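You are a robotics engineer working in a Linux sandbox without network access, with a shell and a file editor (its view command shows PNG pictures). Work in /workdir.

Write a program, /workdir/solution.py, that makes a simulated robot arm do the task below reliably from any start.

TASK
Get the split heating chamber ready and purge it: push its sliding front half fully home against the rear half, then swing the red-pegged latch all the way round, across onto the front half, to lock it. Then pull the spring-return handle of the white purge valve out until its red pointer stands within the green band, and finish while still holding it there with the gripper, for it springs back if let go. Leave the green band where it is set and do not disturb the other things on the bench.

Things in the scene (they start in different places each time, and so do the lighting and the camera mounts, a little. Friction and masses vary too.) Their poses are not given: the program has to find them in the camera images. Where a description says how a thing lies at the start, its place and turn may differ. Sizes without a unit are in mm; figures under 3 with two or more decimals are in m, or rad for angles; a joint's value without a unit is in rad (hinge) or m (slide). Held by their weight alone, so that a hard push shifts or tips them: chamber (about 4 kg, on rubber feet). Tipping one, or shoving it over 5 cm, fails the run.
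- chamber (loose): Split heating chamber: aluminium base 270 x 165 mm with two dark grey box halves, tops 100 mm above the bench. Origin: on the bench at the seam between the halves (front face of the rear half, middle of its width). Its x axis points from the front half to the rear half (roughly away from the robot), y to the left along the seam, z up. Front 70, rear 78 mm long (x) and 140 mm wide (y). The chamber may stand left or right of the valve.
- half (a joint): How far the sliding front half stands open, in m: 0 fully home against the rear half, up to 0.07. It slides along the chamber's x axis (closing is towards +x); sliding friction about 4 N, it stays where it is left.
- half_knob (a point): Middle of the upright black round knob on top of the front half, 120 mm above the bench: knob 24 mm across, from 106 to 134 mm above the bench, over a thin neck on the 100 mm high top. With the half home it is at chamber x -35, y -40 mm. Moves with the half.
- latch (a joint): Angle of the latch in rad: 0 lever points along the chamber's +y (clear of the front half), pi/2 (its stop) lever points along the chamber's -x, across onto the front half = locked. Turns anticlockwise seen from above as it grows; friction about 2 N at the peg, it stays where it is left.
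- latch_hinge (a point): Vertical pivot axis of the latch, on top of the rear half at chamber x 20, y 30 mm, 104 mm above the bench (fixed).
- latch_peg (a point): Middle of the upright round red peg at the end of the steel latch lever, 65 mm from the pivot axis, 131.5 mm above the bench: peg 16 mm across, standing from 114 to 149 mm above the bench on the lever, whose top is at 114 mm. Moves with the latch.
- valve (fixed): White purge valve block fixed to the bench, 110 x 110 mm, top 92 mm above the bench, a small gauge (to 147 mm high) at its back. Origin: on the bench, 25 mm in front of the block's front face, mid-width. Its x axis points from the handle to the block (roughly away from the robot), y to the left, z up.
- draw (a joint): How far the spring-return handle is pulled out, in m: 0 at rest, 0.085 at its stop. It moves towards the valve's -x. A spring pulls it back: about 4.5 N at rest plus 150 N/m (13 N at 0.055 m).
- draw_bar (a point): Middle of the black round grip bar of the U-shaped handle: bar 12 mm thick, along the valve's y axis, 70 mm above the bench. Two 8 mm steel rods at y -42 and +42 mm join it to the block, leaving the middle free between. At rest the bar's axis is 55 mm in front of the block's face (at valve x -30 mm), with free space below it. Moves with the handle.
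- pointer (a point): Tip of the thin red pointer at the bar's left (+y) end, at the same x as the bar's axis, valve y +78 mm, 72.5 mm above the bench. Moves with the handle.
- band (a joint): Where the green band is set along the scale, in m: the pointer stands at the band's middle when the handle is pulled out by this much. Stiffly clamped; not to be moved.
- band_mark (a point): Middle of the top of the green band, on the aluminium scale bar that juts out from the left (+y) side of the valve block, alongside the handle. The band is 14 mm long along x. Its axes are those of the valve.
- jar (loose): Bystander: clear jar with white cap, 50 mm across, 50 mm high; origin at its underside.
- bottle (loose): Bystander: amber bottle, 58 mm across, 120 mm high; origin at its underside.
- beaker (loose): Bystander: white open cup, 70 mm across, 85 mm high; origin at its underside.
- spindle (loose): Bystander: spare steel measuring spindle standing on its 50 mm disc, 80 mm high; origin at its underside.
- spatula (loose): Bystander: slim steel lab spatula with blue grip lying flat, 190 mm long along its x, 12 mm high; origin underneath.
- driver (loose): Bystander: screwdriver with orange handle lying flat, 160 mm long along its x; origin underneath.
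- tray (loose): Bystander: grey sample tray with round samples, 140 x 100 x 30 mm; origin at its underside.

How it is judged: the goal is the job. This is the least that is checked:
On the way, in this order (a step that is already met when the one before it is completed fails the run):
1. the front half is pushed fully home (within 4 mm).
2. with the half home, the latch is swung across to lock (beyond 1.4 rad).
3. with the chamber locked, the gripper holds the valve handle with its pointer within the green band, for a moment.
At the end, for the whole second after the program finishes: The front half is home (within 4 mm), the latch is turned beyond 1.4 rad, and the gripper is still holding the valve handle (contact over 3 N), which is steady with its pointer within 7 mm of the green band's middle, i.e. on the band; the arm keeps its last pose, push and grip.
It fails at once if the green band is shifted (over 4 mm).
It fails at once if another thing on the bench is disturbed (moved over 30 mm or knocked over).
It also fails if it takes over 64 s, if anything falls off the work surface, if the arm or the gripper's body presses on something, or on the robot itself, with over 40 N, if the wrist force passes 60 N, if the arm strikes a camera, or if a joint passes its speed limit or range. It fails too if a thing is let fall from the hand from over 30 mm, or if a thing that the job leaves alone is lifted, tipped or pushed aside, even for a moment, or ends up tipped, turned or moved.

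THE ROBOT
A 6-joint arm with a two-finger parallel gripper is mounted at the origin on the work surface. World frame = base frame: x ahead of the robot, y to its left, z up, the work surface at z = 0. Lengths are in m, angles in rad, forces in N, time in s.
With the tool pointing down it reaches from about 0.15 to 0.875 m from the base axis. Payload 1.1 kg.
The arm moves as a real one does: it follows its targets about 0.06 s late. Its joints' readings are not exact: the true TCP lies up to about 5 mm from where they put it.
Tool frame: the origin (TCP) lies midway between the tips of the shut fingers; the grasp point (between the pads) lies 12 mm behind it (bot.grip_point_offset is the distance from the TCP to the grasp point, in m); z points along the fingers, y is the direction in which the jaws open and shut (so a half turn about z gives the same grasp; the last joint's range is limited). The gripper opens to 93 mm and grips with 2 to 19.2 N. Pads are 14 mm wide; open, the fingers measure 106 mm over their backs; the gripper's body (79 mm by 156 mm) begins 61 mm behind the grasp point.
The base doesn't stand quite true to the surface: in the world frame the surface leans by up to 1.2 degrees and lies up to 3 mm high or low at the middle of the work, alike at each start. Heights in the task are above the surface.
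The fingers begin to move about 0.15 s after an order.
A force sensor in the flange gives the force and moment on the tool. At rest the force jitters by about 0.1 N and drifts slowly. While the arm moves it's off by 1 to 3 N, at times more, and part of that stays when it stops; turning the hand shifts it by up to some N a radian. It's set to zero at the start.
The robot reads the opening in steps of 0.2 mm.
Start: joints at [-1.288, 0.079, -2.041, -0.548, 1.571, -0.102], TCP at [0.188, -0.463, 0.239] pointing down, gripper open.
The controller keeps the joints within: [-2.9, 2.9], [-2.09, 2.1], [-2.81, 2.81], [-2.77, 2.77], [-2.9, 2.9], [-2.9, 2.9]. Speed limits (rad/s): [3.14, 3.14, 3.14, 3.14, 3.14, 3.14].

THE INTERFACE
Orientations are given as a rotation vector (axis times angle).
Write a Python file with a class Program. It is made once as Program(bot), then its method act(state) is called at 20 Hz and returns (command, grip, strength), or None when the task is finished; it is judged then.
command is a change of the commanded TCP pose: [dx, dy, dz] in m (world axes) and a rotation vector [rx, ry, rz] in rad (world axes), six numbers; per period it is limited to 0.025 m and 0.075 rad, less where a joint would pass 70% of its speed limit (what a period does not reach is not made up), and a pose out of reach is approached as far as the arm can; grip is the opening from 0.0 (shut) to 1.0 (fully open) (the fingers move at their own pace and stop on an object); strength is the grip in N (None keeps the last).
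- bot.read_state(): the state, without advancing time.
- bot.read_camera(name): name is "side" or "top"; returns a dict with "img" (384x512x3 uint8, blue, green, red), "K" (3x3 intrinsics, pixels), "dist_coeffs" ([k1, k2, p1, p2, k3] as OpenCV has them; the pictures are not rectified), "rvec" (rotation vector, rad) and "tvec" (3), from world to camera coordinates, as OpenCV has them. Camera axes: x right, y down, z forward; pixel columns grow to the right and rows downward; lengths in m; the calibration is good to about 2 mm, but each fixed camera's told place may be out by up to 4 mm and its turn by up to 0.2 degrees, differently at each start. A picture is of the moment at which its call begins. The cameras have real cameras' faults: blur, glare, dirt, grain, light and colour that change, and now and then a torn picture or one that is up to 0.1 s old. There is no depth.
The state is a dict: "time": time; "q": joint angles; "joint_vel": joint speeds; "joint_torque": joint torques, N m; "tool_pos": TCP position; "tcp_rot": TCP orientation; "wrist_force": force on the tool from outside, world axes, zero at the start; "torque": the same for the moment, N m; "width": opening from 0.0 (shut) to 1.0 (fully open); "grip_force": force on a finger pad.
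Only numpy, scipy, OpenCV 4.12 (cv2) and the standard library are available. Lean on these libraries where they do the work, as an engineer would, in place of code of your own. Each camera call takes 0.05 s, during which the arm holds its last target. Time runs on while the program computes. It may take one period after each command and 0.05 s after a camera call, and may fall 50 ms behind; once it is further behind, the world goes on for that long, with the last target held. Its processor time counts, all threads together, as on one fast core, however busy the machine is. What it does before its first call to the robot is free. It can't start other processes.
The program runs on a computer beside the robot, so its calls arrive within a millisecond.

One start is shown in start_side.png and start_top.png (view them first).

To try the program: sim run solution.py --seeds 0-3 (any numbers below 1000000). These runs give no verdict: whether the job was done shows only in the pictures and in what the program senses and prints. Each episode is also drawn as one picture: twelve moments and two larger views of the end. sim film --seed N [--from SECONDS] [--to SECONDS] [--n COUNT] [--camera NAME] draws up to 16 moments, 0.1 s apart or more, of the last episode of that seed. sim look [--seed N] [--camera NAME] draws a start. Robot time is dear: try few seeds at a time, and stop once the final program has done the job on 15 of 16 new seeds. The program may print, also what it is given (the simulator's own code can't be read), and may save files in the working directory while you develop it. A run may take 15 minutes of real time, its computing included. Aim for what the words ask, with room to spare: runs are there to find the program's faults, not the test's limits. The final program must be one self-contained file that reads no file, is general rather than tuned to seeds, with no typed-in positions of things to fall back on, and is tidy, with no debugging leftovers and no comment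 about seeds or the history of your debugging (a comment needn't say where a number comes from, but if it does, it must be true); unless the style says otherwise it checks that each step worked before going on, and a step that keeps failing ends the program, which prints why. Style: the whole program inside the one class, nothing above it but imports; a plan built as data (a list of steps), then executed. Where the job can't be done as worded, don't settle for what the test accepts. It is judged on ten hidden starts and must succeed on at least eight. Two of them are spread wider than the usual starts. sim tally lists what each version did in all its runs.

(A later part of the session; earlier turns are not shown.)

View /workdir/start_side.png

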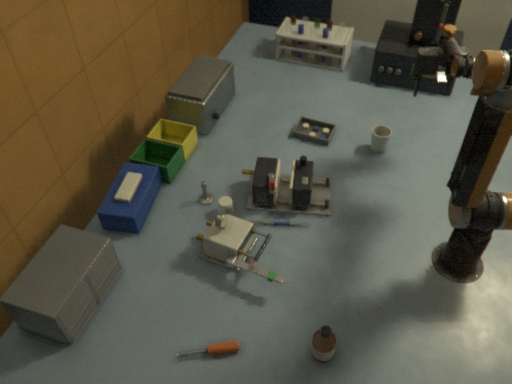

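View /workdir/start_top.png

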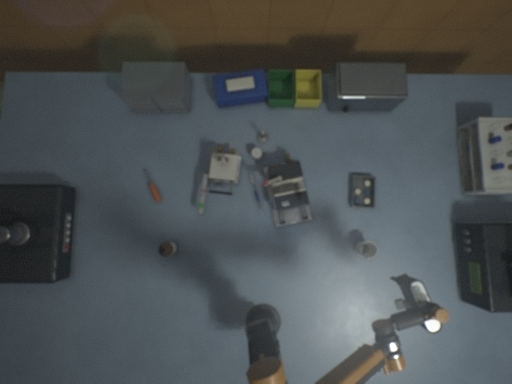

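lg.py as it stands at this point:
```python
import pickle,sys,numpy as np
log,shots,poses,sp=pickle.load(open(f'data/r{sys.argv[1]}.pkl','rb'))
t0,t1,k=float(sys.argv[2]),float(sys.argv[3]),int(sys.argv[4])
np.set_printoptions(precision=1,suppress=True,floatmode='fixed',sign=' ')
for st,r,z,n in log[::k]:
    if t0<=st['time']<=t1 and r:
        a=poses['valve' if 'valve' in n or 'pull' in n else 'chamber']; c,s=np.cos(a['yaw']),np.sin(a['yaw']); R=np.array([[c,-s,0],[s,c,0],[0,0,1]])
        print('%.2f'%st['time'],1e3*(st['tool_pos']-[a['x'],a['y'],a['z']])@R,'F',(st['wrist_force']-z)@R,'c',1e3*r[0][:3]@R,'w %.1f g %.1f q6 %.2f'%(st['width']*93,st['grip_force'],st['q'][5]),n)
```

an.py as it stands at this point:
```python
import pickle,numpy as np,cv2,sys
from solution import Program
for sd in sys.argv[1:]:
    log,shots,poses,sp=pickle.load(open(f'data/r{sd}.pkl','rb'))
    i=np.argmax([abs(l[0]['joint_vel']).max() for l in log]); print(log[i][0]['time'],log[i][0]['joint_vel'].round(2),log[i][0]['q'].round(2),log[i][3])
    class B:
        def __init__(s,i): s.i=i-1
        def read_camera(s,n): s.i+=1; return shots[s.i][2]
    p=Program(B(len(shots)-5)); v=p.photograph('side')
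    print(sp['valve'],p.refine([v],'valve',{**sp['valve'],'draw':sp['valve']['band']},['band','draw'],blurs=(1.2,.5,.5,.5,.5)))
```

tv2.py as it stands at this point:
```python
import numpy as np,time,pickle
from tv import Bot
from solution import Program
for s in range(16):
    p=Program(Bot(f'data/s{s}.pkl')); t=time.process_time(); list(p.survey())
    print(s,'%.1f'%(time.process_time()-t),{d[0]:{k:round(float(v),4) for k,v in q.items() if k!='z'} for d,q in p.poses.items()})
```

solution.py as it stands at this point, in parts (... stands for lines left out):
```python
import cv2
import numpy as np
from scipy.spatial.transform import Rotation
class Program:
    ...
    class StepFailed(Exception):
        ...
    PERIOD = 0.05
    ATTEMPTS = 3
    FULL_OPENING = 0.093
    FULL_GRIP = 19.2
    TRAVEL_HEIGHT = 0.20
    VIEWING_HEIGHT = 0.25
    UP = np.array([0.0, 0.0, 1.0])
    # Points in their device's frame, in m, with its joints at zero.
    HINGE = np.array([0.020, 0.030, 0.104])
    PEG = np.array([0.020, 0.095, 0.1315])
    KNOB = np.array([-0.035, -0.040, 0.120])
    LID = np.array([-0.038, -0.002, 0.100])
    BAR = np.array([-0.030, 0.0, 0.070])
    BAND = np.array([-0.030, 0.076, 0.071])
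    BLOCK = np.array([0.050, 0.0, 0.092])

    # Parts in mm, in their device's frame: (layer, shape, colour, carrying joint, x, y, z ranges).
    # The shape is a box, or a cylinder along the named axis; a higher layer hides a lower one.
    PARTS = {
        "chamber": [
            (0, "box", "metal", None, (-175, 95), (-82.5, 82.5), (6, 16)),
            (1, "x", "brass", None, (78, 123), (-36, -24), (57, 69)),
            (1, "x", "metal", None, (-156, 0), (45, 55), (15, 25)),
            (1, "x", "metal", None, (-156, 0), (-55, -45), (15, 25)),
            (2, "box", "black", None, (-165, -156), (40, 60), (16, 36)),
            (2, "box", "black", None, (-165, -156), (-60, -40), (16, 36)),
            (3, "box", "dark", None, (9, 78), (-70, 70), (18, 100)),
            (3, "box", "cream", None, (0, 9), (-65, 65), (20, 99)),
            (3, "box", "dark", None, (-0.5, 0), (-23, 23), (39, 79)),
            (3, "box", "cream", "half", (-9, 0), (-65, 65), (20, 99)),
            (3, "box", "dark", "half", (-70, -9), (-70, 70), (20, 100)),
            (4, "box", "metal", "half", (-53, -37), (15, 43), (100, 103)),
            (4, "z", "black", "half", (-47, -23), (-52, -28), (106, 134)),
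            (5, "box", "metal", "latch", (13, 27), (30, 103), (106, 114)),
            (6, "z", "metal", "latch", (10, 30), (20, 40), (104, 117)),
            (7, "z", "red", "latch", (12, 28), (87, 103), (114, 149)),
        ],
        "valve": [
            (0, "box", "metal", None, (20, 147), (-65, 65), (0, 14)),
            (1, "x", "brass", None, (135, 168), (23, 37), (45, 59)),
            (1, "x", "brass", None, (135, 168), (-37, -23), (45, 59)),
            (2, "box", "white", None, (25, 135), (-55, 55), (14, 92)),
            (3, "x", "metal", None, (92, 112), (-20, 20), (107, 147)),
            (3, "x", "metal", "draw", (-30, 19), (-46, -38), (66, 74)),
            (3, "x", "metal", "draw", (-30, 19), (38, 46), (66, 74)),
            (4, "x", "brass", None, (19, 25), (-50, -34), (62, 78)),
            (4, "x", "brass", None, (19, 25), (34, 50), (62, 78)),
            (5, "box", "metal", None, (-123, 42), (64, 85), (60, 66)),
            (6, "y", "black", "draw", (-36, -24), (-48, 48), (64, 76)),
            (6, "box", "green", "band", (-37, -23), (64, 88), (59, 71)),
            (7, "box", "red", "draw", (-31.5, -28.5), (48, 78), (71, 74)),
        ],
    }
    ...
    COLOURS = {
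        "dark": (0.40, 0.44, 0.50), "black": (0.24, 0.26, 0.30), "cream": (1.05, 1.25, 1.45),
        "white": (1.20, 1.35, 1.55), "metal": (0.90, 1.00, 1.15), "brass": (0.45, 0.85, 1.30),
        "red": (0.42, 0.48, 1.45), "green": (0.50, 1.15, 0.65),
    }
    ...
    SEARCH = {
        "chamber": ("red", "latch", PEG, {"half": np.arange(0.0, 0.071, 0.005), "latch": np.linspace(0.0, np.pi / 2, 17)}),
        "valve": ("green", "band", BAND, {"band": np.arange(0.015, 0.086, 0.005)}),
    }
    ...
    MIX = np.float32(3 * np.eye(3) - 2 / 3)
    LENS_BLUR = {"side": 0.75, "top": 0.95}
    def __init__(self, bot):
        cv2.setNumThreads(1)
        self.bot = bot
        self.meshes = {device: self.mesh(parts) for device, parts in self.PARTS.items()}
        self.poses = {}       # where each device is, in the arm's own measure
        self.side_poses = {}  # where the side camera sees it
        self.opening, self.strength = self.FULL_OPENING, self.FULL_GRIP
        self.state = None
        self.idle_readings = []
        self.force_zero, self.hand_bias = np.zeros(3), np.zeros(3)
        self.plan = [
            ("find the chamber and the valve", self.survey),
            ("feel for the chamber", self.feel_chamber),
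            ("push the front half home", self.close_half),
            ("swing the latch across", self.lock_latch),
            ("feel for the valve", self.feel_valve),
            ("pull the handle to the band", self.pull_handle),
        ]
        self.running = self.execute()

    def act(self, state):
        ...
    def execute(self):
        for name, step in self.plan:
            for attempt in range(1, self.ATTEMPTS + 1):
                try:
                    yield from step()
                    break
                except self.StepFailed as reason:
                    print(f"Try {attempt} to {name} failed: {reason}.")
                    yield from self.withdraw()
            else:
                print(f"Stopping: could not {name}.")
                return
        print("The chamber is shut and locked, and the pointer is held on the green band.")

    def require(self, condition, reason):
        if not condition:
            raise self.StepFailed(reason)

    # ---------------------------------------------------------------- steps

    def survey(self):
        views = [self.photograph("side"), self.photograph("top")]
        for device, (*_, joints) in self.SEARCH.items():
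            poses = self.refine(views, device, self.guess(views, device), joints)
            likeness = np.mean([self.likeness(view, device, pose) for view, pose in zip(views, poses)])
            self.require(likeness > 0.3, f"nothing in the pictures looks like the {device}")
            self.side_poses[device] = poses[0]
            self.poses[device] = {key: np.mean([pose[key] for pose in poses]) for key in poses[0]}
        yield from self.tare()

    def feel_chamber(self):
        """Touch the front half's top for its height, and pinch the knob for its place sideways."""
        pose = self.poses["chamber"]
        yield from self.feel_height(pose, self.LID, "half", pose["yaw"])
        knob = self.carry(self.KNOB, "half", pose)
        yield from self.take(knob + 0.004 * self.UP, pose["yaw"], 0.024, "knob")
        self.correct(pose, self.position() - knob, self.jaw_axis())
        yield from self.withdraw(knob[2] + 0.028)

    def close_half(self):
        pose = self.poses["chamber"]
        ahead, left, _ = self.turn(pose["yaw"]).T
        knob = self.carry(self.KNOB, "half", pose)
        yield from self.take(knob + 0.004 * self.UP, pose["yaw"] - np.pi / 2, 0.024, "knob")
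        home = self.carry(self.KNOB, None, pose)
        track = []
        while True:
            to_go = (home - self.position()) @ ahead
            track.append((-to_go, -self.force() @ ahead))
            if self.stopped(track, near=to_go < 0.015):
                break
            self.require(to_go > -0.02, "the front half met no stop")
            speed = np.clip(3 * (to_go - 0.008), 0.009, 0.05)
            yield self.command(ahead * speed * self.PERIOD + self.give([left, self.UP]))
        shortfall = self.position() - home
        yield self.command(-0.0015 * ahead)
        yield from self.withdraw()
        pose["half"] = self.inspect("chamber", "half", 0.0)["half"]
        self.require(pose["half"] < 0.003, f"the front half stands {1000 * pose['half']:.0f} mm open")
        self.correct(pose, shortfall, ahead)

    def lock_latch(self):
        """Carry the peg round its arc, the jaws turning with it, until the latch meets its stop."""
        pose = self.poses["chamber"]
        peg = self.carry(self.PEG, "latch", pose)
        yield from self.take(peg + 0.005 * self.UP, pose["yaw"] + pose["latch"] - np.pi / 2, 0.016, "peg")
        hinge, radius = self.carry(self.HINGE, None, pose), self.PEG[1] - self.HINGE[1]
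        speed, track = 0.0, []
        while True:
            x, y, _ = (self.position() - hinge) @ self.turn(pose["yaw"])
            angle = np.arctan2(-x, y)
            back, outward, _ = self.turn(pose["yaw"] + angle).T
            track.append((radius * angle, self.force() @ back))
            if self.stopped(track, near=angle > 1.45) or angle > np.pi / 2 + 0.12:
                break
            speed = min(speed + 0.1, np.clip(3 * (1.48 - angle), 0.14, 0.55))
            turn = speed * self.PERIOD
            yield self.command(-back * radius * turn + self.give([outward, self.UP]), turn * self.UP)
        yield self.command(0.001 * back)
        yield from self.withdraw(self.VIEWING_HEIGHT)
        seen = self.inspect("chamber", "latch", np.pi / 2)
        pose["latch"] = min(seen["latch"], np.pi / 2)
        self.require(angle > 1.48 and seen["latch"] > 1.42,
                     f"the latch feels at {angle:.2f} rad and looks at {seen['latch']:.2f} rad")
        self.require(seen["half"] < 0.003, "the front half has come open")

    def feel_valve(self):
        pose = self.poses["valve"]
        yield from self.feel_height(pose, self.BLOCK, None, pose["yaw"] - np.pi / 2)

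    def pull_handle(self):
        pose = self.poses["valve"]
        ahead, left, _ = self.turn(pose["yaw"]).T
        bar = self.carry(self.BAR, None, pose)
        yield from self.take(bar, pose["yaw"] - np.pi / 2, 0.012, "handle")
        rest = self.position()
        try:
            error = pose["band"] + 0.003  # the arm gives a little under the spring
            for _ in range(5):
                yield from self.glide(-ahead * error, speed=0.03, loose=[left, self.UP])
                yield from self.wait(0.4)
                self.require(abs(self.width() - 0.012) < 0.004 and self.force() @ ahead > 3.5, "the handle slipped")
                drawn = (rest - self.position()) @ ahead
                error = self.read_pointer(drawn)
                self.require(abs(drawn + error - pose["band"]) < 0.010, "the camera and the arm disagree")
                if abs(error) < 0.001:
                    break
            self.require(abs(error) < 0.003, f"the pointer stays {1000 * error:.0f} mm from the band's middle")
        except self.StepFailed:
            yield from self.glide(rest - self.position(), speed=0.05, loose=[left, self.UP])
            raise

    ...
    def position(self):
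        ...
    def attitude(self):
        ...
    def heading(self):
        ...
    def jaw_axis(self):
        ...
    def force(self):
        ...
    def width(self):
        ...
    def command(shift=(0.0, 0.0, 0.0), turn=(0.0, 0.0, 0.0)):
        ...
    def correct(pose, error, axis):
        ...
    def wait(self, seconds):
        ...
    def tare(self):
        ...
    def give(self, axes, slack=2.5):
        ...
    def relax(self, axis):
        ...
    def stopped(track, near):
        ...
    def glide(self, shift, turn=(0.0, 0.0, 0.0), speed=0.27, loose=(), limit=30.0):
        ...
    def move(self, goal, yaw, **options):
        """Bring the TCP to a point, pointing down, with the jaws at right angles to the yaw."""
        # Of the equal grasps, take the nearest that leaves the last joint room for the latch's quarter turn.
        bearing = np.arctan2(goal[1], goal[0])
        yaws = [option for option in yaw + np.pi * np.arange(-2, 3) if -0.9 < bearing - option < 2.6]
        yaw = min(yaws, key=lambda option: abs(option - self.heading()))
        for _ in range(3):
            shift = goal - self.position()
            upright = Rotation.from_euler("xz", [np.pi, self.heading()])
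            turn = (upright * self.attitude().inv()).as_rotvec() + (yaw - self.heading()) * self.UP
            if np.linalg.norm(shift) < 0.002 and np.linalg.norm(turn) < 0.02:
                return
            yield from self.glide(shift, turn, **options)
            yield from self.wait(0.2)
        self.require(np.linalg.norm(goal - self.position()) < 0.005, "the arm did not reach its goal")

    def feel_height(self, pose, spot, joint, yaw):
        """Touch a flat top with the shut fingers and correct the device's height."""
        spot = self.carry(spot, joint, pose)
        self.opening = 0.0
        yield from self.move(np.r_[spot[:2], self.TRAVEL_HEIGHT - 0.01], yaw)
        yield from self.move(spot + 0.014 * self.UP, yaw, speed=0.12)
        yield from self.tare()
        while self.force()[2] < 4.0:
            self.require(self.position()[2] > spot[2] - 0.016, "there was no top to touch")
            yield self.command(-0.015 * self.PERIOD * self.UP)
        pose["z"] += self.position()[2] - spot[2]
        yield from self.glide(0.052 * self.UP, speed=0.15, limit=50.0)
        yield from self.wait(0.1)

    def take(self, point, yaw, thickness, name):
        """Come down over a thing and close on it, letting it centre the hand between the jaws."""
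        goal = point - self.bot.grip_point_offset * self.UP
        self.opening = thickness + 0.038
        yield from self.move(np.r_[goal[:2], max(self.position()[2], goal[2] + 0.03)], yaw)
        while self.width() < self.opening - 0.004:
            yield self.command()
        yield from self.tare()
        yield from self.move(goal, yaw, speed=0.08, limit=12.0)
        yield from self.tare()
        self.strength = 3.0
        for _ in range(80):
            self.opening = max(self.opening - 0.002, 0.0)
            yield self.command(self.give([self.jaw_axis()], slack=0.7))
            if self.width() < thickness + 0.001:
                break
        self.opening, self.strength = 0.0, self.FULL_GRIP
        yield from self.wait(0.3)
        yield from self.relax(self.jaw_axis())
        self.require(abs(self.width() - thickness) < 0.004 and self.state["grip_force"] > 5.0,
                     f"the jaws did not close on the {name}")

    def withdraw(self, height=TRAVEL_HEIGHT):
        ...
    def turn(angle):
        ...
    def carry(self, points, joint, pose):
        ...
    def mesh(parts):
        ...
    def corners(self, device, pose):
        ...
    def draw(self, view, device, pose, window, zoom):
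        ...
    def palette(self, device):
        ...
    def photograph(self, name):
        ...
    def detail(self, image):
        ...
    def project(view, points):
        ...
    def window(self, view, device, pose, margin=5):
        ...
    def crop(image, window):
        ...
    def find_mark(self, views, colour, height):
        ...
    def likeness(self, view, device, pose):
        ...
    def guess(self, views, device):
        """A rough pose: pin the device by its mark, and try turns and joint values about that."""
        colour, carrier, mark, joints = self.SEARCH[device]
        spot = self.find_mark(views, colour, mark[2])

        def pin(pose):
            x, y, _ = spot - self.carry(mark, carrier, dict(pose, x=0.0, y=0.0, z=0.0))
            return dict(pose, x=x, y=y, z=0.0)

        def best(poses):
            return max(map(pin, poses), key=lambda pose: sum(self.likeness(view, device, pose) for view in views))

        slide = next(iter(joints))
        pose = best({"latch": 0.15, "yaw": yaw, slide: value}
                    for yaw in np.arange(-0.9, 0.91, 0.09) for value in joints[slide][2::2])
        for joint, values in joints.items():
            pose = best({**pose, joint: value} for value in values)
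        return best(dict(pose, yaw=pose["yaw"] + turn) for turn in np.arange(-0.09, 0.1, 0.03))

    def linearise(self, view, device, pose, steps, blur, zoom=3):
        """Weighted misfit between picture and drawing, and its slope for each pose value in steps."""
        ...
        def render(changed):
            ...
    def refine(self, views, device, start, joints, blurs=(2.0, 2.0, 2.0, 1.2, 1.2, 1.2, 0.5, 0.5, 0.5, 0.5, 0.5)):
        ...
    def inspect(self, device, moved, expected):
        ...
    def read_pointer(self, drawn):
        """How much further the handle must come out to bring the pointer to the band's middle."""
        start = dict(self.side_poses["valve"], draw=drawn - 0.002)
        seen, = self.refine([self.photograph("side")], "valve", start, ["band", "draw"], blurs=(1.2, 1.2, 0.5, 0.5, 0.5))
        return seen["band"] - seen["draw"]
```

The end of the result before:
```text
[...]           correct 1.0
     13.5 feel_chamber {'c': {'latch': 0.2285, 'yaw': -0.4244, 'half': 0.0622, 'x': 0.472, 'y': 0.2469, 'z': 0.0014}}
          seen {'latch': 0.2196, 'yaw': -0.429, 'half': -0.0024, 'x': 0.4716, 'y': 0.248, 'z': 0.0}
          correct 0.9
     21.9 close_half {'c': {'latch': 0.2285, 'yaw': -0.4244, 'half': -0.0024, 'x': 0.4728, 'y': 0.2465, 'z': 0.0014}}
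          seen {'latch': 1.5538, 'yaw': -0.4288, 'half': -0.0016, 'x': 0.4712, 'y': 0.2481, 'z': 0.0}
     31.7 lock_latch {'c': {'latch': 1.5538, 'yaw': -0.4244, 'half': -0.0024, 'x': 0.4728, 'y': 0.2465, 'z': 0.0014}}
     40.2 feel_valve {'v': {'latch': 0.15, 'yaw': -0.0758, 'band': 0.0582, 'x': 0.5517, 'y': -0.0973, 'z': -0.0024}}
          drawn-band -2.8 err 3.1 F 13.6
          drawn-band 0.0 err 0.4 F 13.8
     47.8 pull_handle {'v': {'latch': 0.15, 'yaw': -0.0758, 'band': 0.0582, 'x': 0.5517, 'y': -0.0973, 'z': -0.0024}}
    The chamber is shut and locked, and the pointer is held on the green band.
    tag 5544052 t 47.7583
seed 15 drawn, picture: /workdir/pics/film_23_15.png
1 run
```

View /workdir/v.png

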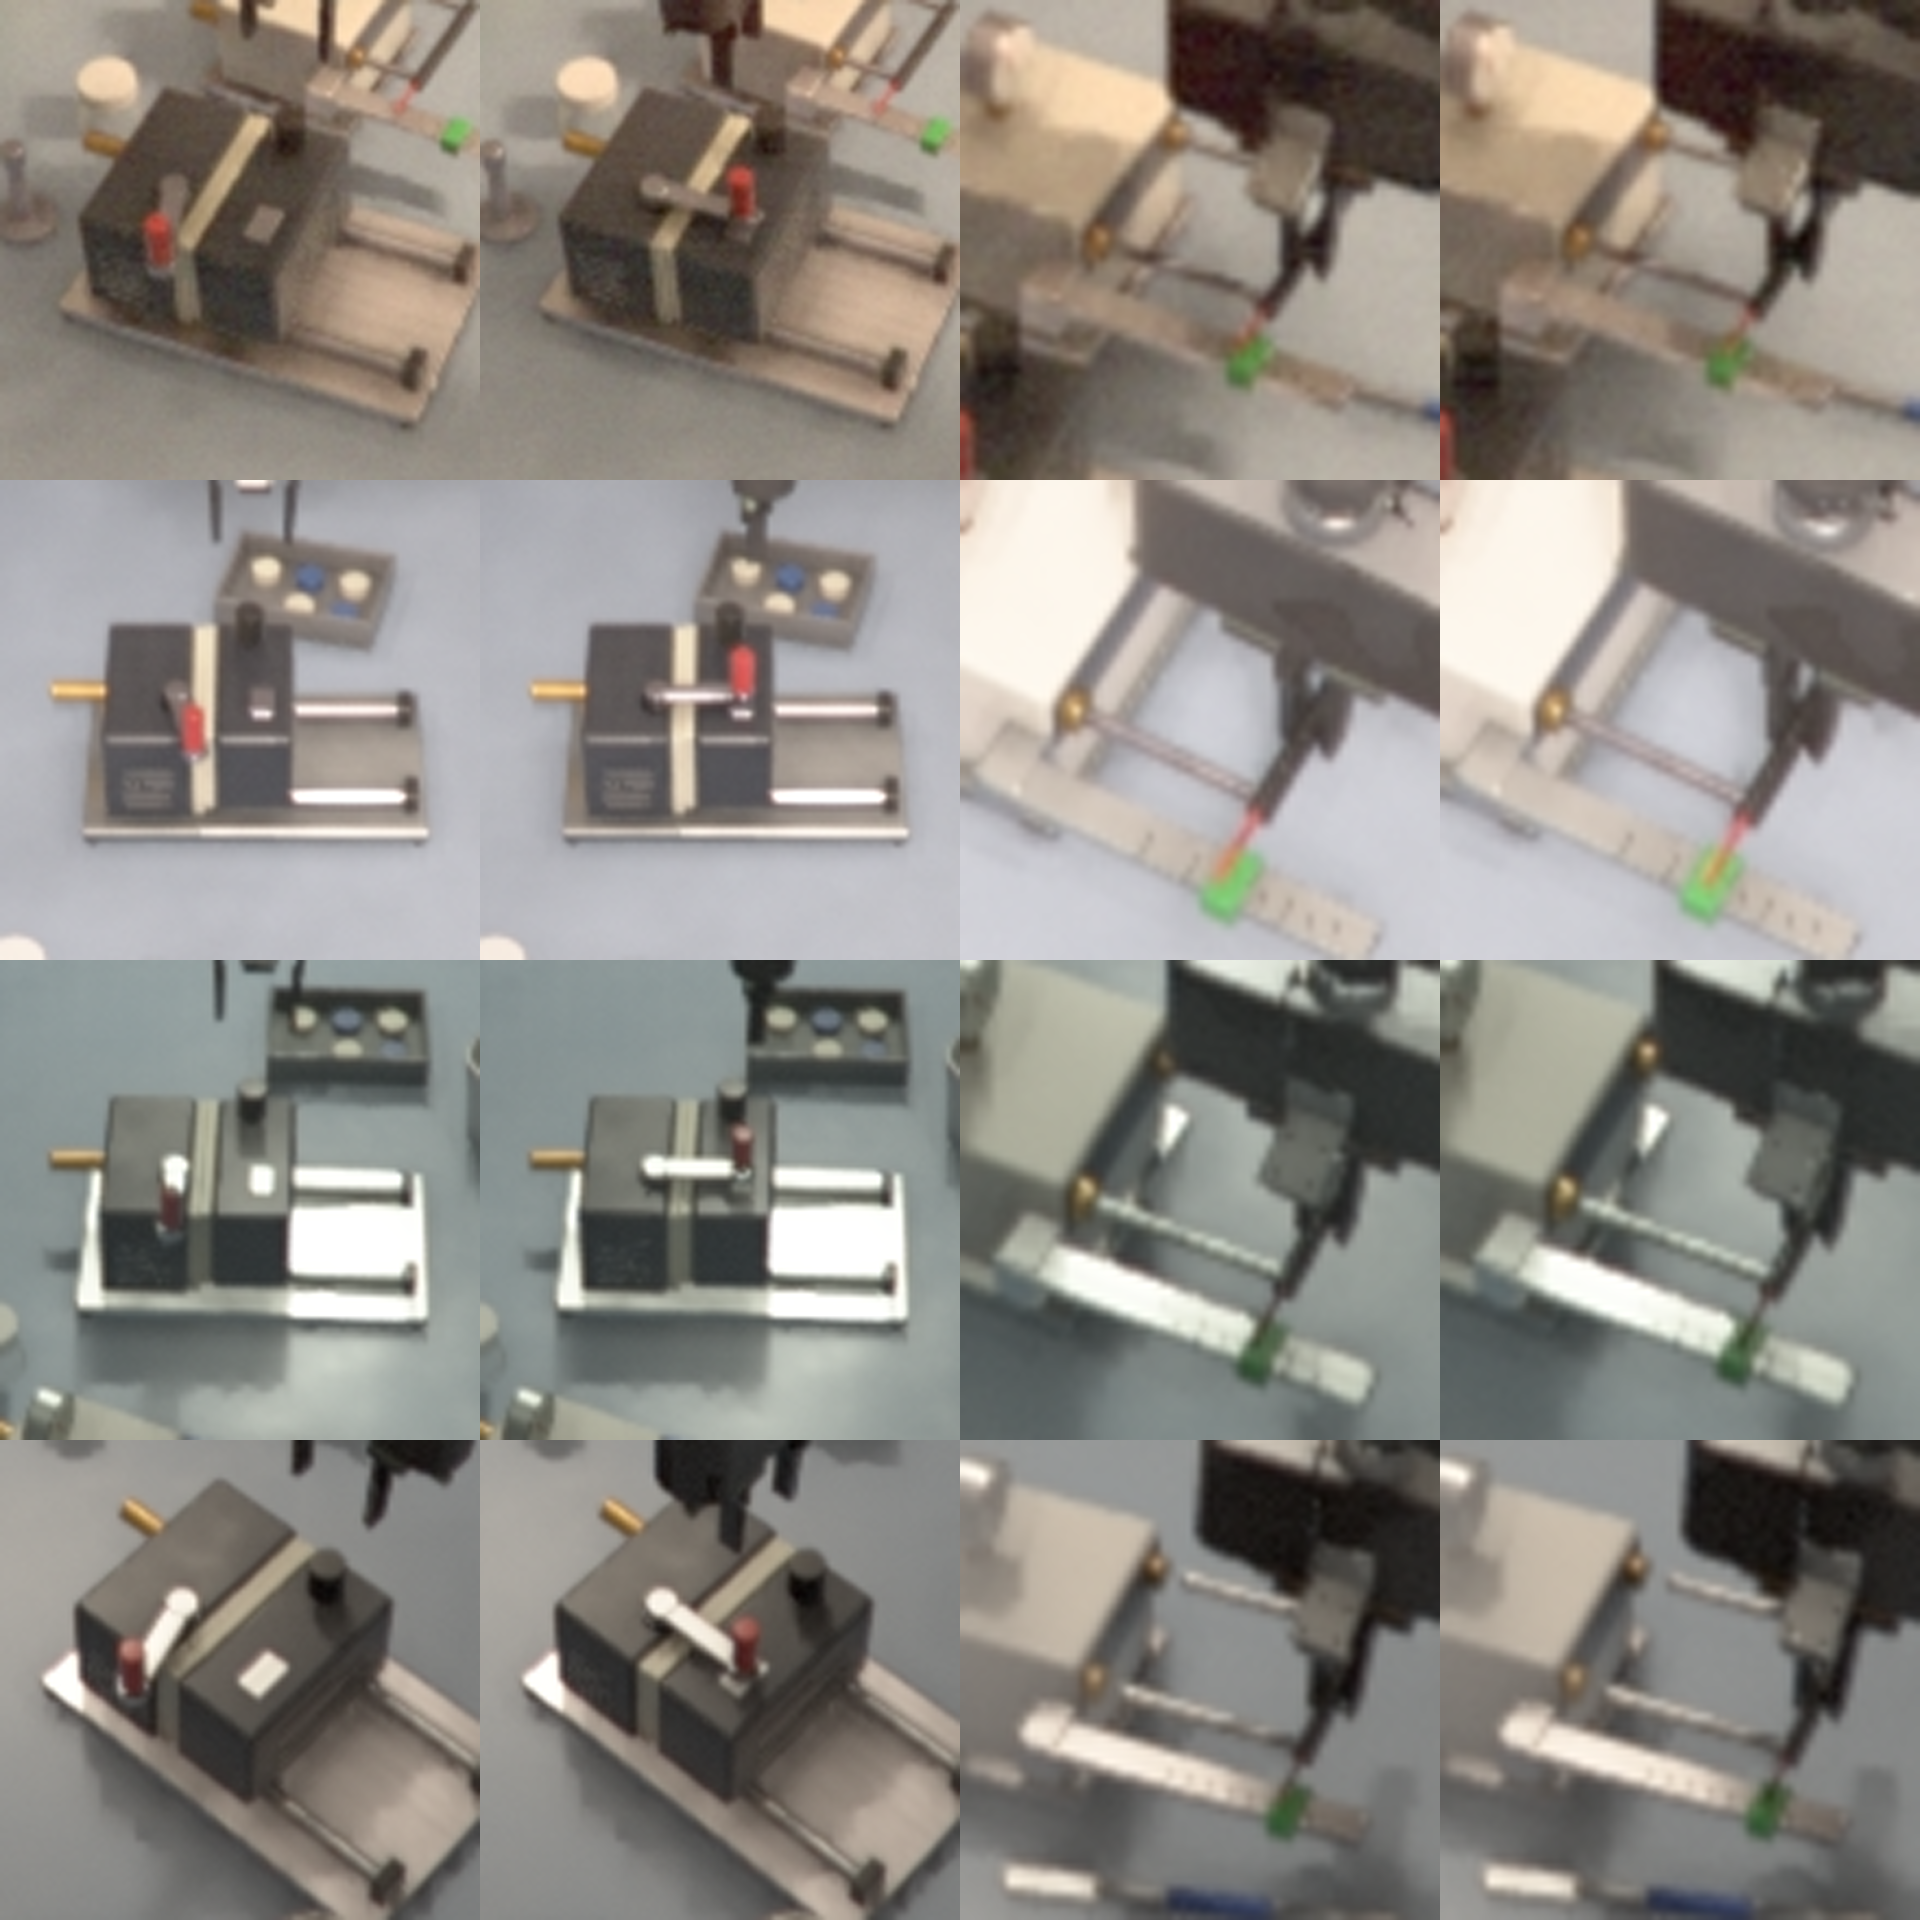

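```bash
cd /workdir; python3 lg.py 15 21 41 14; cat > an.py <<'E'
import pickle,numpy as np,cv2,sys
src=open('solution.py').read()
for w in (9,8,7):
  g={}; exec(src.replace('(9, 78)',f'({w}, 78)').replace('(0, 9), (-65',f'(0, {w}), (-65').replace('(-9, 0)',f'(-{w}, 0)').replace('(-70, -9)',f'(-70, -{w})'),g)
  for sd in sys.argv[1:]:
    log,shots,poses,sp=pickle.load(open(f'data/r{sd}.pkl','rb'))
    class B:
        def __init__(s,i): s.i=i-1
        def read_camera(s,n): s.i+=1; return shots[s.i][2]
    p=g['Program'](B(0)); next(p.survey()); h=p.poses['chamber']['half']
    P=[l[0]['tool_pos'] for l in log if l[3]=='close_half']
    a=p.inspect('chamber','half',0.)['half']; b=p.inspect('chamber','latch',np.pi/2)
    print(w,sd,'open %.1f travel %.1f shut %.1f %.1f latch %.2f'%(1e3*h,1e3*np.linalg.norm(P[-1]-P[0]),1e3*a,1e3*b['half'],b['latch']))
E
OPENBLAS_NUM_THREADS=1 python3 an.py 0 9 4 5 12 15
```

```text
21.46 [-35.5 -40.8 141.4] F [ 0.3  0.6 -1.1] c [  0.0   0.0  11.2] w 47.6 g 0.0 q6 -0.76 close_half/withdraw/glide
22.51 [-25.3  -6.8 198.9] F [ 1.7 -0.7  0.5] c [  5.2  17.2   0.0] w 53.0 g 0.0 q6 -0.79 lock_latch/take/move/glide
23.21 [   4.5   93.8  198.3] F [ 0.3 -0.1 -0.1] c [ 0.2 -0.2  0.4] w 54.0 g 0.0 q6 -0.89 lock_latch/take/move/glide
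23.91 [   6.0   93.1  197.0] F [-0.1  0.4  0.7] c [-0.0  0.0 -4.2] w 54.0 g 0.0 q6 -0.89 lock_latch/take/move/glide
24.61 [   5.7   92.7  126.1] F [ 0.7 -0.5 -0.1] c [-0.0  0.0 -0.5] w 54.0 g 0.0 q6 -0.89 lock_latch/take/move/glide
25.31 [   5.3   93.2  124.4] F [ 0.2 -0.4 -0.2] c [ 0.0  0.0  0.0] w 51.0 g 0.0 q6 -0.89 lock_latch/take
26.01 [   5.3   93.3  124.8] F [-0.1 -0.2  0.0] c [ 0.0  0.0  0.0] w 23.1 g 0.0 q6 -0.89 lock_latch/take
26.71 [   4.2   93.2  124.8] F [-0.1  3.0 -1.7] c [-1.3 -0.3  0.0] w 15.4 g 19.2 q6 -0.90 lock_latch
27.41 [-16.7  83.7 125.1] F [ 0.0 -0.1  0.5] c [-1.5 -1.0  0.0] w 15.4 g 19.2 q6 -1.25 lock_latch
28.11 [-33.8  66.3 125.5] F [ 1.4 -2.8  0.4] c [-1.0 -1.5  0.0] w 15.4 g 19.2 q6 -1.62 lock_latch
28.81 [-43.3  43.9 125.9] F [ 4.0 -1.6  0.1] c [-0.2 -1.2  0.0] w 15.4 g 19.2 q6 -2.02 lock_latch
29.51 [-44.6  35.1 125.9] F [ 4.1 -2.4  4.4] c [ 0.1 -0.5  0.1] w 15.4 g 19.2 q6 -2.17 lock_latch
30.21 [-44.9  30.2 126.1] F [ 5.3  5.1 -1.8] c [ 0.0  0.0  0.0] w 15.4 g 19.2 q6 -2.27 lock_latch/withdraw/wait
30.91 [-45.2  29.1 140.0] F [-0.7 -0.8  1.2] c [ 0.0  0.0  9.7] w 39.4 g 0.0 q6 -2.27 lock_latch/withdraw/glide
31.61 [-44.4  29.9 249.9] F [ 0.0  0.1 -0.6] c [ 0.0  0.0  0.0] w 39.4 g 0.0 q6 -2.27 lock_latch/withdraw/wait
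32.61 [-130.0  367.8  250.2] F [ 0.0 -0.1  0.6] c [ 1.1 -2.3 -0.4] w 0.5 g 0.0 q6 -2.15 feel_valve/feel_height/move/glide
33.31 [-108.8  324.4  243.3] F [-0.8 -1.2  0.1] c [ 2.1 -4.2 -0.7] w 0.5 g 0.0 q6 -1.74 feel_valve/feel_height/move/glide
34.01 [-75.9 257.4 234.2] F [-1.7 -0.1 -0.4] c [ 2.7 -5.5 -0.9] w 0.5 g 0.0 q6 -1.11 feel_valve/feel_height/move/glide
34.71 [-38.3 178.3 220.2] F [-1.2 -1.7  0.4] c [ 2.8 -5.7 -0.9] w 0.5 g 0.0 q6 -0.36 feel_valve/feel_height/move/glide
35.41 [ -0.7 101.5 207.8] F [-0.4  0.9 -0.7] c [ 2.4 -5.0 -0.8] w 0.5 g 0.0 q6 0.38 feel_valve/feel_height/move/glide
36.11 [  29.4   40.3  198.0] F [-0.3  0.9  0.3] c [ 1.6 -3.3 -0.5] w 0.5 g 0.0 q6 0.99 feel_valve/feel_height/move/glide
36.81 [  46.7    5.3  192.4] F [-1.3  0.1  0.2] c [ 0.5 -1.1 -0.2] w 0.5 g 0.0 q6 1.34 feel_valve/feel_height/move/glide
37.51 [ 51.4  -0.3 189.7] F [ 0.1  0.6  1.6] c [-0.0  0.0 -6.6] w 0.5 g 0.0 q6 1.40 feel_valve/feel_height/move/glide
38.21 [ 49.9  -0.0 107.4] F [ 0.2 -0.1  0.7] c [ 0.0  0.0  0.0] w 0.5 g 0.0 q6 1.40 feel_valve/feel_height/move/wait
38.91 [ 50.2  -0.1 102.9] F [-0.2  0.8 -0.4] c [ 0.0  0.0 -0.8] w 0.5 g 0.0 q6 1.40 feel_valve/feel_height
39.61 [50.1 -0.1 92.0] F [-2.3  1.4  4.3] c [ 0.0  0.0  1.6] w 0.5 g 2.9 q6 1.40 feel_valve/feel_height/glide
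40.31 [  42.5    0.7  141.7] F [ 0.7  0.4 -0.2] c [-11.1   0.0   0.0] w 0.5 g 0.0 q6 1.39 pull_handle/take/move/glide
9 0 open 60.6 travel 61.3 shut -1.3 -0.8 latch 1.59
9 9 open 43.9 travel 40.4 shut -1.9 -1.9 latch 1.67
9 4 open 46.9 travel 49.9 shut -2.7 -1.9 latch 1.60
9 5 open 62.8 travel 62.1 shut -2.9 -1.9 latch 1.58
9 12 open 57.8 travel 56.1 shut -3.3 -4.2 latch 1.65
9 15 open 62.2 travel 63.8 shut -2.4 -1.6 latch 1.55
8 0 open 61.5 travel 61.3 shut -0.3 0.3 latch 1.59
8 9 open 44.8 travel 40.4 shut -1.1 -0.6 latch 1.66
8 4 open 47.9 travel 49.9 shut -1.5 -1.1 latch 1.60
8 5 open 63.7 travel 62.1 shut -1.9 -1.0 latch 1.58
8 12 open 58.1 travel 56.1 shut -3.0 -3.9 latch 1.65
8 15 open 63.0 travel 63.8 shut -1.9 -0.5 latch 1.56
7 0 open 62.5 travel 61.3 shut 0.6 1.2 latch 1.59
7 9 open 45.6 travel 40.4 shut -0.0 0.2 latch 1.66
7 4 open 48.7 travel 49.9 shut -0.9 -0.2 latch 1.60
7 5 open 64.8 travel 62.1 shut -0.7 -0.2 latch 1.58
7 12 open 58.3 travel 56.1 shut -2.7 -3.8 latch 1.65
7 15 open 63.3 travel 63.8 shut -1.0 0.5 latch 1.55
```

```bash
cd /workdir; python3 - <<'E'
s=open('solution.py').read()
def rep(a,b):
    global s
    assert a in s,a
    s=s.replace(a,b)
rep('(9, 78)','(8, 78)'); rep('(0, 9), (-65','(0, 8), (-65'); rep('(-9, 0)','(-8, 0)'); rep('(-70, -9)','(-70, -8)')
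rep('pose["half"] < 0.003','pose["half"] < 0.002')
rep('''        # Of the equal grasps, take the nearest that leaves the last joint room for the latch's quarter turn.
''','''        # Of the equal grasps, take a near one that leaves the last joint room for the latch's quarter turn.
''')
rep('< 2.6]','< 2.7]')
rep('abs(option - self.heading()))','abs(option - self.heading()) + 0.5 * abs(bearing - option - 1.5))')
rep('pose["band"] + 0.003  # the arm gives a little under the spring','pose["band"] + 0.005  # the arm gives a little under the spring')
rep('''        slide = next(iter(joints))
        pose = best({"latch": 0.15, "yaw": yaw, slide: value}
''','''        slide = next(iter(joints))
        rough = {joint: values[2] for joint, values in joints.items()}
        pose = best({**rough, "yaw": yaw, slide: value}
''')
rep('''        while self.width() < self.opening - 0.004:
            yield self.command()
        yield from self.tare()
''','''        yield from self.tare()
        self.require(self.width() > self.opening - 0.004, "the jaws did not open")
''')
rep('BLOCK = np.array([0.050,','BLOCK = np.array([0.048,'); rep('0.052 * self.UP','0.064 * self.UP')
rep('''    UP = np''','''    THICKNESS = {"knob": 0.024, "peg": 0.016, "handle": 0.012}
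    UP = np''')
rep(', 0.024, "knob")',', "knob")'); rep(', 0.016, "peg")',', "peg")'); rep(', 0.012, "handle")',', "handle")')
rep('def take(self, point, yaw, thickness, name):','def take(self, point, yaw, name):')
rep('''        goal = point - self.bot.grip_point_offset * self.UP
''','''        goal, thickness = point - self.bot.grip_point_offset * self.UP, self.THICKNESS[name]
''')
rep('''        self.require(abs(self.width() - thickness) < 0.004 and self.state["grip_force"] > 5.0,
                     f"the jaws did not close on the {name}")
''','''        self.require(self.holding(name), f"the jaws did not close on the {name}")

    def holding(self, name):
        return abs(self.width() - self.THICKNESS[name]) < 0.004 and self.state["grip_force"] > 5.0
''')
rep('abs(self.width() - 0.012) < 0.004 and','self.holding("handle") and')
rep('''    def survey(self):
''','''    def survey(self):
        """Find both devices and the settings of their joints."""
''')
rep('''    def close_half(self):
''','''    def close_half(self):
        """Push the knob, held between the jaws, until the half meets its stop."""
''')
rep('''    def feel_valve(self):
''','''    def feel_valve(self):
        """Touch the valve block's top for its height."""
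''')
rep('''    def pull_handle(self):
''','''    def pull_handle(self):
        """Draw the handle out to the band and trim it by camera; on failure, ease it back first."""
''')
rep('''        seen, = self.refine([self.photograph("side")], "valve", start, ["band", "draw"], blurs=(1.2, 1.2, 0.5, 0.5, 0.5))
''','''        view = self.photograph("side")
        seen, = self.refine([view], "valve", start, ["band", "draw"], blurs=(1.2, 1.2, 0.5, 0.5, 0.5))
''')
rep('''        pose["half"] = self.inspect("chamber", "half", 0.0)["half"]
''','''        pose["half"] = self.inspect("chamber", "half", 0.0)["half"]
''')
rep('''        self.correct(pose, shortfall, ahead)
''','''        self.correct(pose, shortfall, ahead)
        print(f"The front half is home (the camera reads {1000 * pose['half']:.1f} mm).")
''')
rep('''"the front half has come open")
''','''"the front half has come open")
        print(f"The latch is locked ({angle:.2f} rad by touch, {seen['latch']:.2f} rad by camera).")
''')
rep('''            raise

''','''            raise
        print(f"The pointer is {1000 * abs(error):.1f} mm from the band's middle, {1000 * drawn:.0f} mm out, "
              f"held against {self.force() @ ahead:.1f} N.")

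''')
rep('''        print("The chamber is shut and locked, and the pointer is held on the green band.")
''','')
open('solution.py','w').write(s)
E
sed -i 's/list(p.survey())/next(p.survey())/' tv2.py; OPENBLAS_NUM_THREADS=1 python3 tv2.py; awk 'length>120' solution.py; sim run solution.py --seeds 100-103
```

```text
0 5.2 {'c': {'half': 0.0615, 'latch': 0.262, 'yaw': -0.1137, 'x': 0.5033, 'y': 0.288}, 'v': {'band': 0.0269, 'yaw': 0.1214, 'x': 0.5236, 'y': -0.0717}}
1 4.7 {'c': {'half': 0.0316, 'latch': 0.2761, 'yaw': 0.4755, 'x': 0.4659, 'y': -0.1064}, 'v': {'band': 0.0458, 'yaw': -0.0401, 'x': 0.6327, 'y': 0.1457}}
2 5.1 {'c': {'half': 0.0517, 'latch': 0.1412, 'yaw': 0.2317, 'x': 0.5403, 'y': 0.292}, 'v': {'band': 0.0326, 'yaw': -0.2182, 'x': 0.4793, 'y': -0.2855}}
3 4.1 {'c': {'half': 0.033, 'latch': 0.0427, 'yaw': -0.2517, 'x': 0.5074, 'y': -0.2132}, 'v': {'band': 0.0468, 'yaw': -0.1665, 'x': 0.5862, 'y': 0.1234}}
4 4.6 {'c': {'half': 0.0479, 'latch': 0.3003, 'yaw': -0.0741, 'x': 0.6514, 'y': 0.0892}, 'v': {'band': 0.0437, 'yaw': -0.1567, 'x': 0.5796, 'y': -0.1181}}
5 4.4 {'c': {'half': 0.0635, 'latch': 0.1834, 'yaw': 0.2703, 'x': 0.6169, 'y': -0.2136}, 'v': {'band': 0.0358, 'yaw': -0.2221, 'x': 0.4715, 'y': 0.3122}}
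6 3.8 {'c': {'half': 0.0332, 'latch': -0.0056, 'yaw': -0.1131, 'x': 0.5521, 'y': 0.0615}, 'v': {'band': 0.0576, 'yaw': -0.0761, 'x': 0.5465, 'y': -0.1934}}
7 4.5 {'c': {'half': 0.0448, 'latch': 0.0308, 'yaw': -0.0706, 'x': 0.553, 'y': -0.0762}, 'v': {'band': 0.0377, 'yaw': 0.168, 'x': 0.5986, 'y': 0.1084}}
8 4.0 {'c': {'half': 0.046, 'latch': 0.0771, 'yaw': 0.3298, 'x': 0.5531, 'y': 0.2392}, 'v': {'band': 0.0361, 'yaw': -0.0582, 'x': 0.5777, 'y': -0.2553}}
9 5.0 {'c': {'half': 0.0448, 'latch': 0.1633, 'yaw': 0.4789, 'x': 0.6419, 'y': -0.1001}, 'v': {'band': 0.0289, 'yaw': 0.2187, 'x': 0.6144, 'y': 0.1292}}
10 5.1 {'c': {'half': 0.062, 'latch': 0.2684, 'yaw': -0.3351, 'x': 0.5403, 'y': 0.2568}, 'v': {'band': 0.0389, 'yaw': 0.1813, 'x': 0.598, 'y': -0.2987}}
11 5.7 {'c': {'half': 0.0509, 'latch': 0.1049, 'yaw': -0.4695, 'x': 0.5574, 'y': 0.1367}, 'v': {'band': 0.0458, 'yaw': -0.1756, 'x': 0.6605, 'y': -0.1718}}
12 3.8 {'c': {'half': 0.058, 'latch': -0.0469, 'yaw': 0.2003, 'x': 0.5641, 'y': -0.1745}, 'v': {'band': 0.0483, 'yaw': -0.1918, 'x': 0.4974, 'y': 0.1504}}
13 3.8 {'c': {'half': 0.042, 'latch': 0.0431, 'yaw': 0.2238, 'x': 0.644, 'y': 0.1236}, 'v': {'band': 0.0458, 'yaw': 0.2307, 'x': 0.6384, 'y': -0.1937}}
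14 4.2 {'c': {'half': 0.0481, 'latch': 0.2349, 'yaw': 0.3054, 'x': 0.6946, 'y': -0.0953}, 'v': {'band': 0.0309, 'yaw': 0.1112, 'x': 0.4837, 'y': 0.1168}}
15 5.5 {'c': {'half': 0.0629, 'latch': 0.2329, 'yaw': -0.4254, 'x': 0.4726, 'y': 0.2477}, 'v': {'band': 0.0582, 'yaw': -0.0757, 'x': 0.5517, 'y': -0.0973}}
        "chamber": ("red", "latch", PEG, {"half": np.arange(0.0, 0.071, 0.005), "latch": np.linspace(0.0, np.pi / 2, 17)}),
seed 100: ran (42.42 s, 1.42 s of it while the program computed)
  peaks (forces smoothed over 0.04 s; joint_speed as a share of its limit): {'wrist_N': 12.62, 'joint_speed': 0.43}
  printed:
    The front half is home (the camera reads -1.3 mm).
    The latch is locked (1.58 rad by touch, 1.59 rad by camera).
    The pointer is 0.4 mm from the band's middle, 38 mm out, held against 10.5 N.
seed 101: ran (42.9 s, 1.5 s of it while the program computed)
  peaks (forces smoothed over 0.04 s; joint_speed as a share of its limit): {'wrist_N': 13.77, 'joint_speed': 0.57}
  printed:
    The front half is home (the camera reads -1.1 mm).
    The latch is locked (1.58 rad by touch, 1.62 rad by camera).
    The pointer is 0.2 mm from the band's middle, 52 mm out, held against 13.2 N.
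seed 102: ran (44.06 s, 1.61 s of it while the program computed)
  peaks (forces smoothed over 0.04 s; joint_speed as a share of its limit): {'wrist_N': 14.94, 'joint_speed': 0.43}
  printed:
    The front half is home (the camera reads -1.9 mm).
    The latch is locked (1.58 rad by touch, 1.60 rad by camera).
    The pointer is 0.1 mm from the band's middle, 40 mm out, held against 11.1 N.
seed 103: ran (44.17 s, 1.47 s of it while the program computed)
  peaks (forces smoothed over 0.04 s; joint_speed as a share of its limit): {'wrist_N': 13.5, 'joint_speed': 0.63}
  printed:
    The front half is home (the camera reads -2.4 mm).
    The latch is locked (1.58 rad by touch, 1.70 rad by camera).
    The pointer is 0.1 mm from the band's middle, 54 mm out, held against 13.1 N.
seed 100 drawn, picture: /workdir/pics/film_27_100.png
seed 101 drawn, picture: /workdir/pics/film_27_101.png
seed 102 drawn, picture: /workdir/pics/film_27_102.png
seed 103 drawn, picture: /workdir/pics/film_27_103.png
4 run
```

View /workdir/pics/film_27_103.png

```bash
cd /workdir; sim run solution.py --seeds 104-109
```

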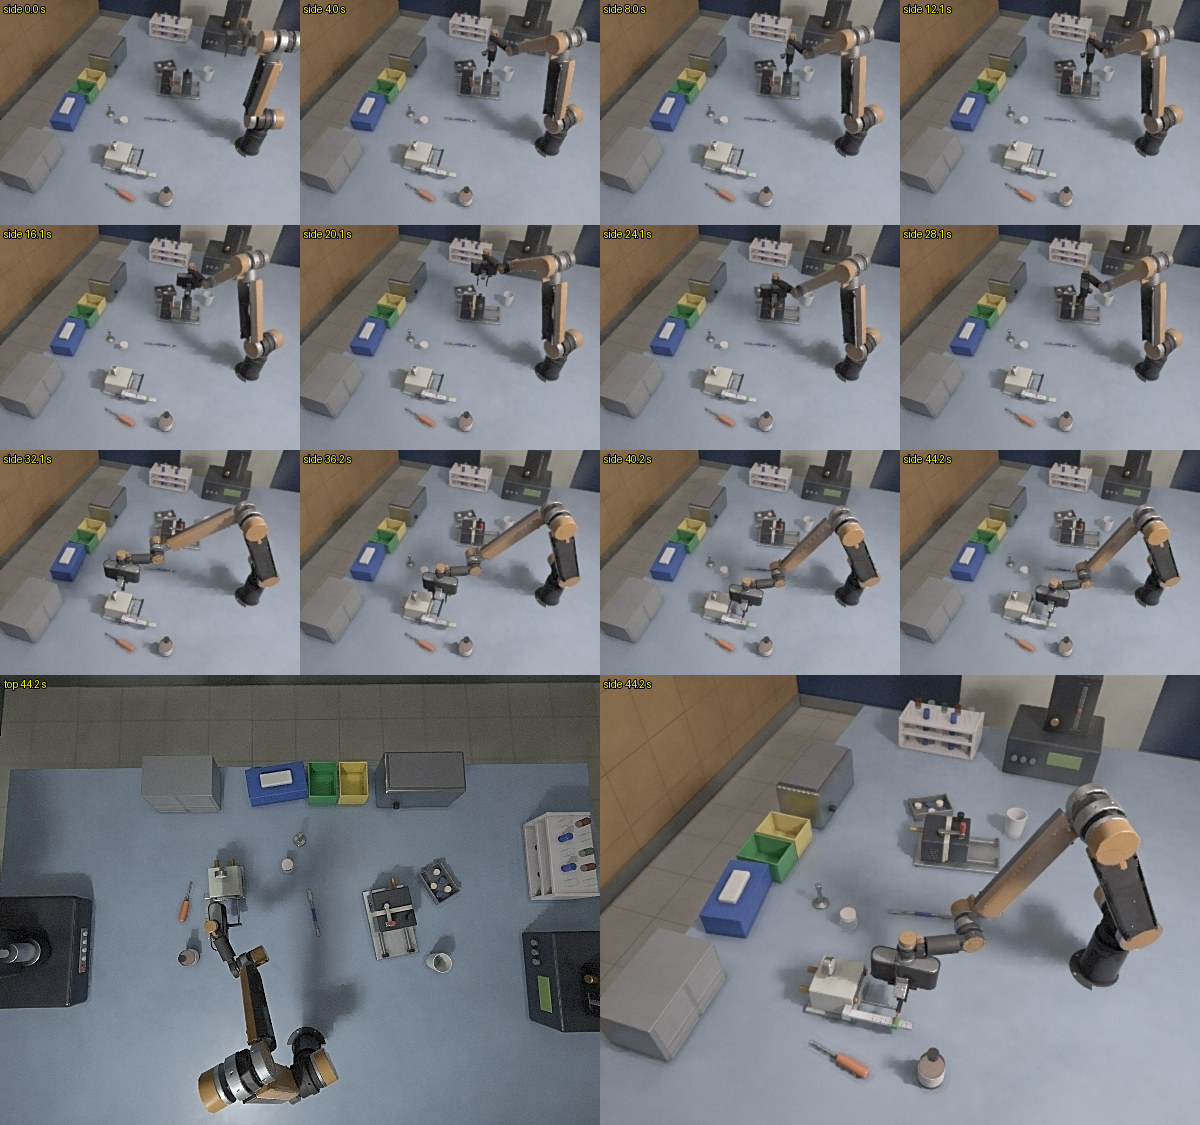

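```text
seed 104: ran (47.42 s, 1.47 s of it while the program computed)
  peaks (forces smoothed over 0.04 s; joint_speed as a share of its limit): {'wrist_N': 12.55, 'joint_speed': 0.43}
  printed:
    The front half is home (the camera reads -1.8 mm).
    The latch is locked (1.58 rad by touch, 1.63 rad by camera).
    The pointer is 0.1 mm from the band's middle, 46 mm out, held against 11.9 N.
seed 105: ran (44.85 s, 1.1 s of it while the program computed)
  peaks (forces smoothed over 0.04 s; joint_speed as a share of its limit): {'wrist_N': 13.46, 'joint_speed': 0.43}
  printed:
    The front half is home (the camera reads -1.1 mm).
    The latch is locked (1.58 rad by touch, 1.59 rad by camera).
    The pointer is 0.3 mm from the band's middle, 54 mm out, held against 12.9 N.
seed 106: ran (43.02 s, 1.42 s of it while the program computed)
  peaks (forces smoothed over 0.04 s; joint_speed as a share of its limit): {'wrist_N': 12.2, 'joint_speed': 0.71}
  printed:
    The front half is home (the camera reads -1.0 mm).
    The latch is locked (1.58 rad by touch, 1.67 rad by camera).
    The pointer is 0.2 mm from the band's middle, 32 mm out, held against 9.7 N.
seed 107: ran (46.2 s, 1.45 s of it while the program computed)
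  peaks (forces smoothed over 0.04 s; joint_speed as a share of its limit): {'wrist_N': 13.49, 'joint_speed': 0.43}
  printed:
    The front half is home (the camera reads -0.8 mm).
    The latch is locked (1.58 rad by touch, 1.64 rad by camera).
    The pointer is 0.1 mm from the band's middle, 36 mm out, held against 9.5 N.
seed 108: ran (43.23 s, 1.68 s of it while the program computed)
  peaks (forces smoothed over 0.04 s; joint_speed as a share of its limit): {'wrist_N': 12.45, 'joint_speed': 0.43}
  printed:
    The front half is home (the camera reads -0.9 mm).
    The latch is locked (1.58 rad by touch, 1.56 rad by camera).
    The pointer is 0.2 mm from the band's middle, 48 mm out, held against 11.9 N.
seed 109: ran (44.38 s, 2.23 s of it while the program computed)
  peaks (forces smoothed over 0.04 s; joint_speed as a share of its limit): {'wrist_N': 14.02, 'joint_speed': 0.59}
  printed:
    The front half is home (the camera reads -0.2 mm).
    The latch is locked (1.58 rad by touch, 1.61 rad by camera).
    The pointer is 0.3 mm from the band's middle, 46 mm out, held against 12.1 N.
seed 104 drawn, picture: /workdir/pics/film_33_104.png
seed 105 drawn, picture: /workdir/pics/film_33_105.png
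seed 106 drawn, picture: /workdir/pics/film_33_106.png
seed 107 drawn, picture: /workdir/pics/film_33_107.png
seed 108 drawn, picture: /workdir/pics/film_33_108.png
seed 109 drawn, picture: /workdir/pics/film_33_109.png
6 run
```

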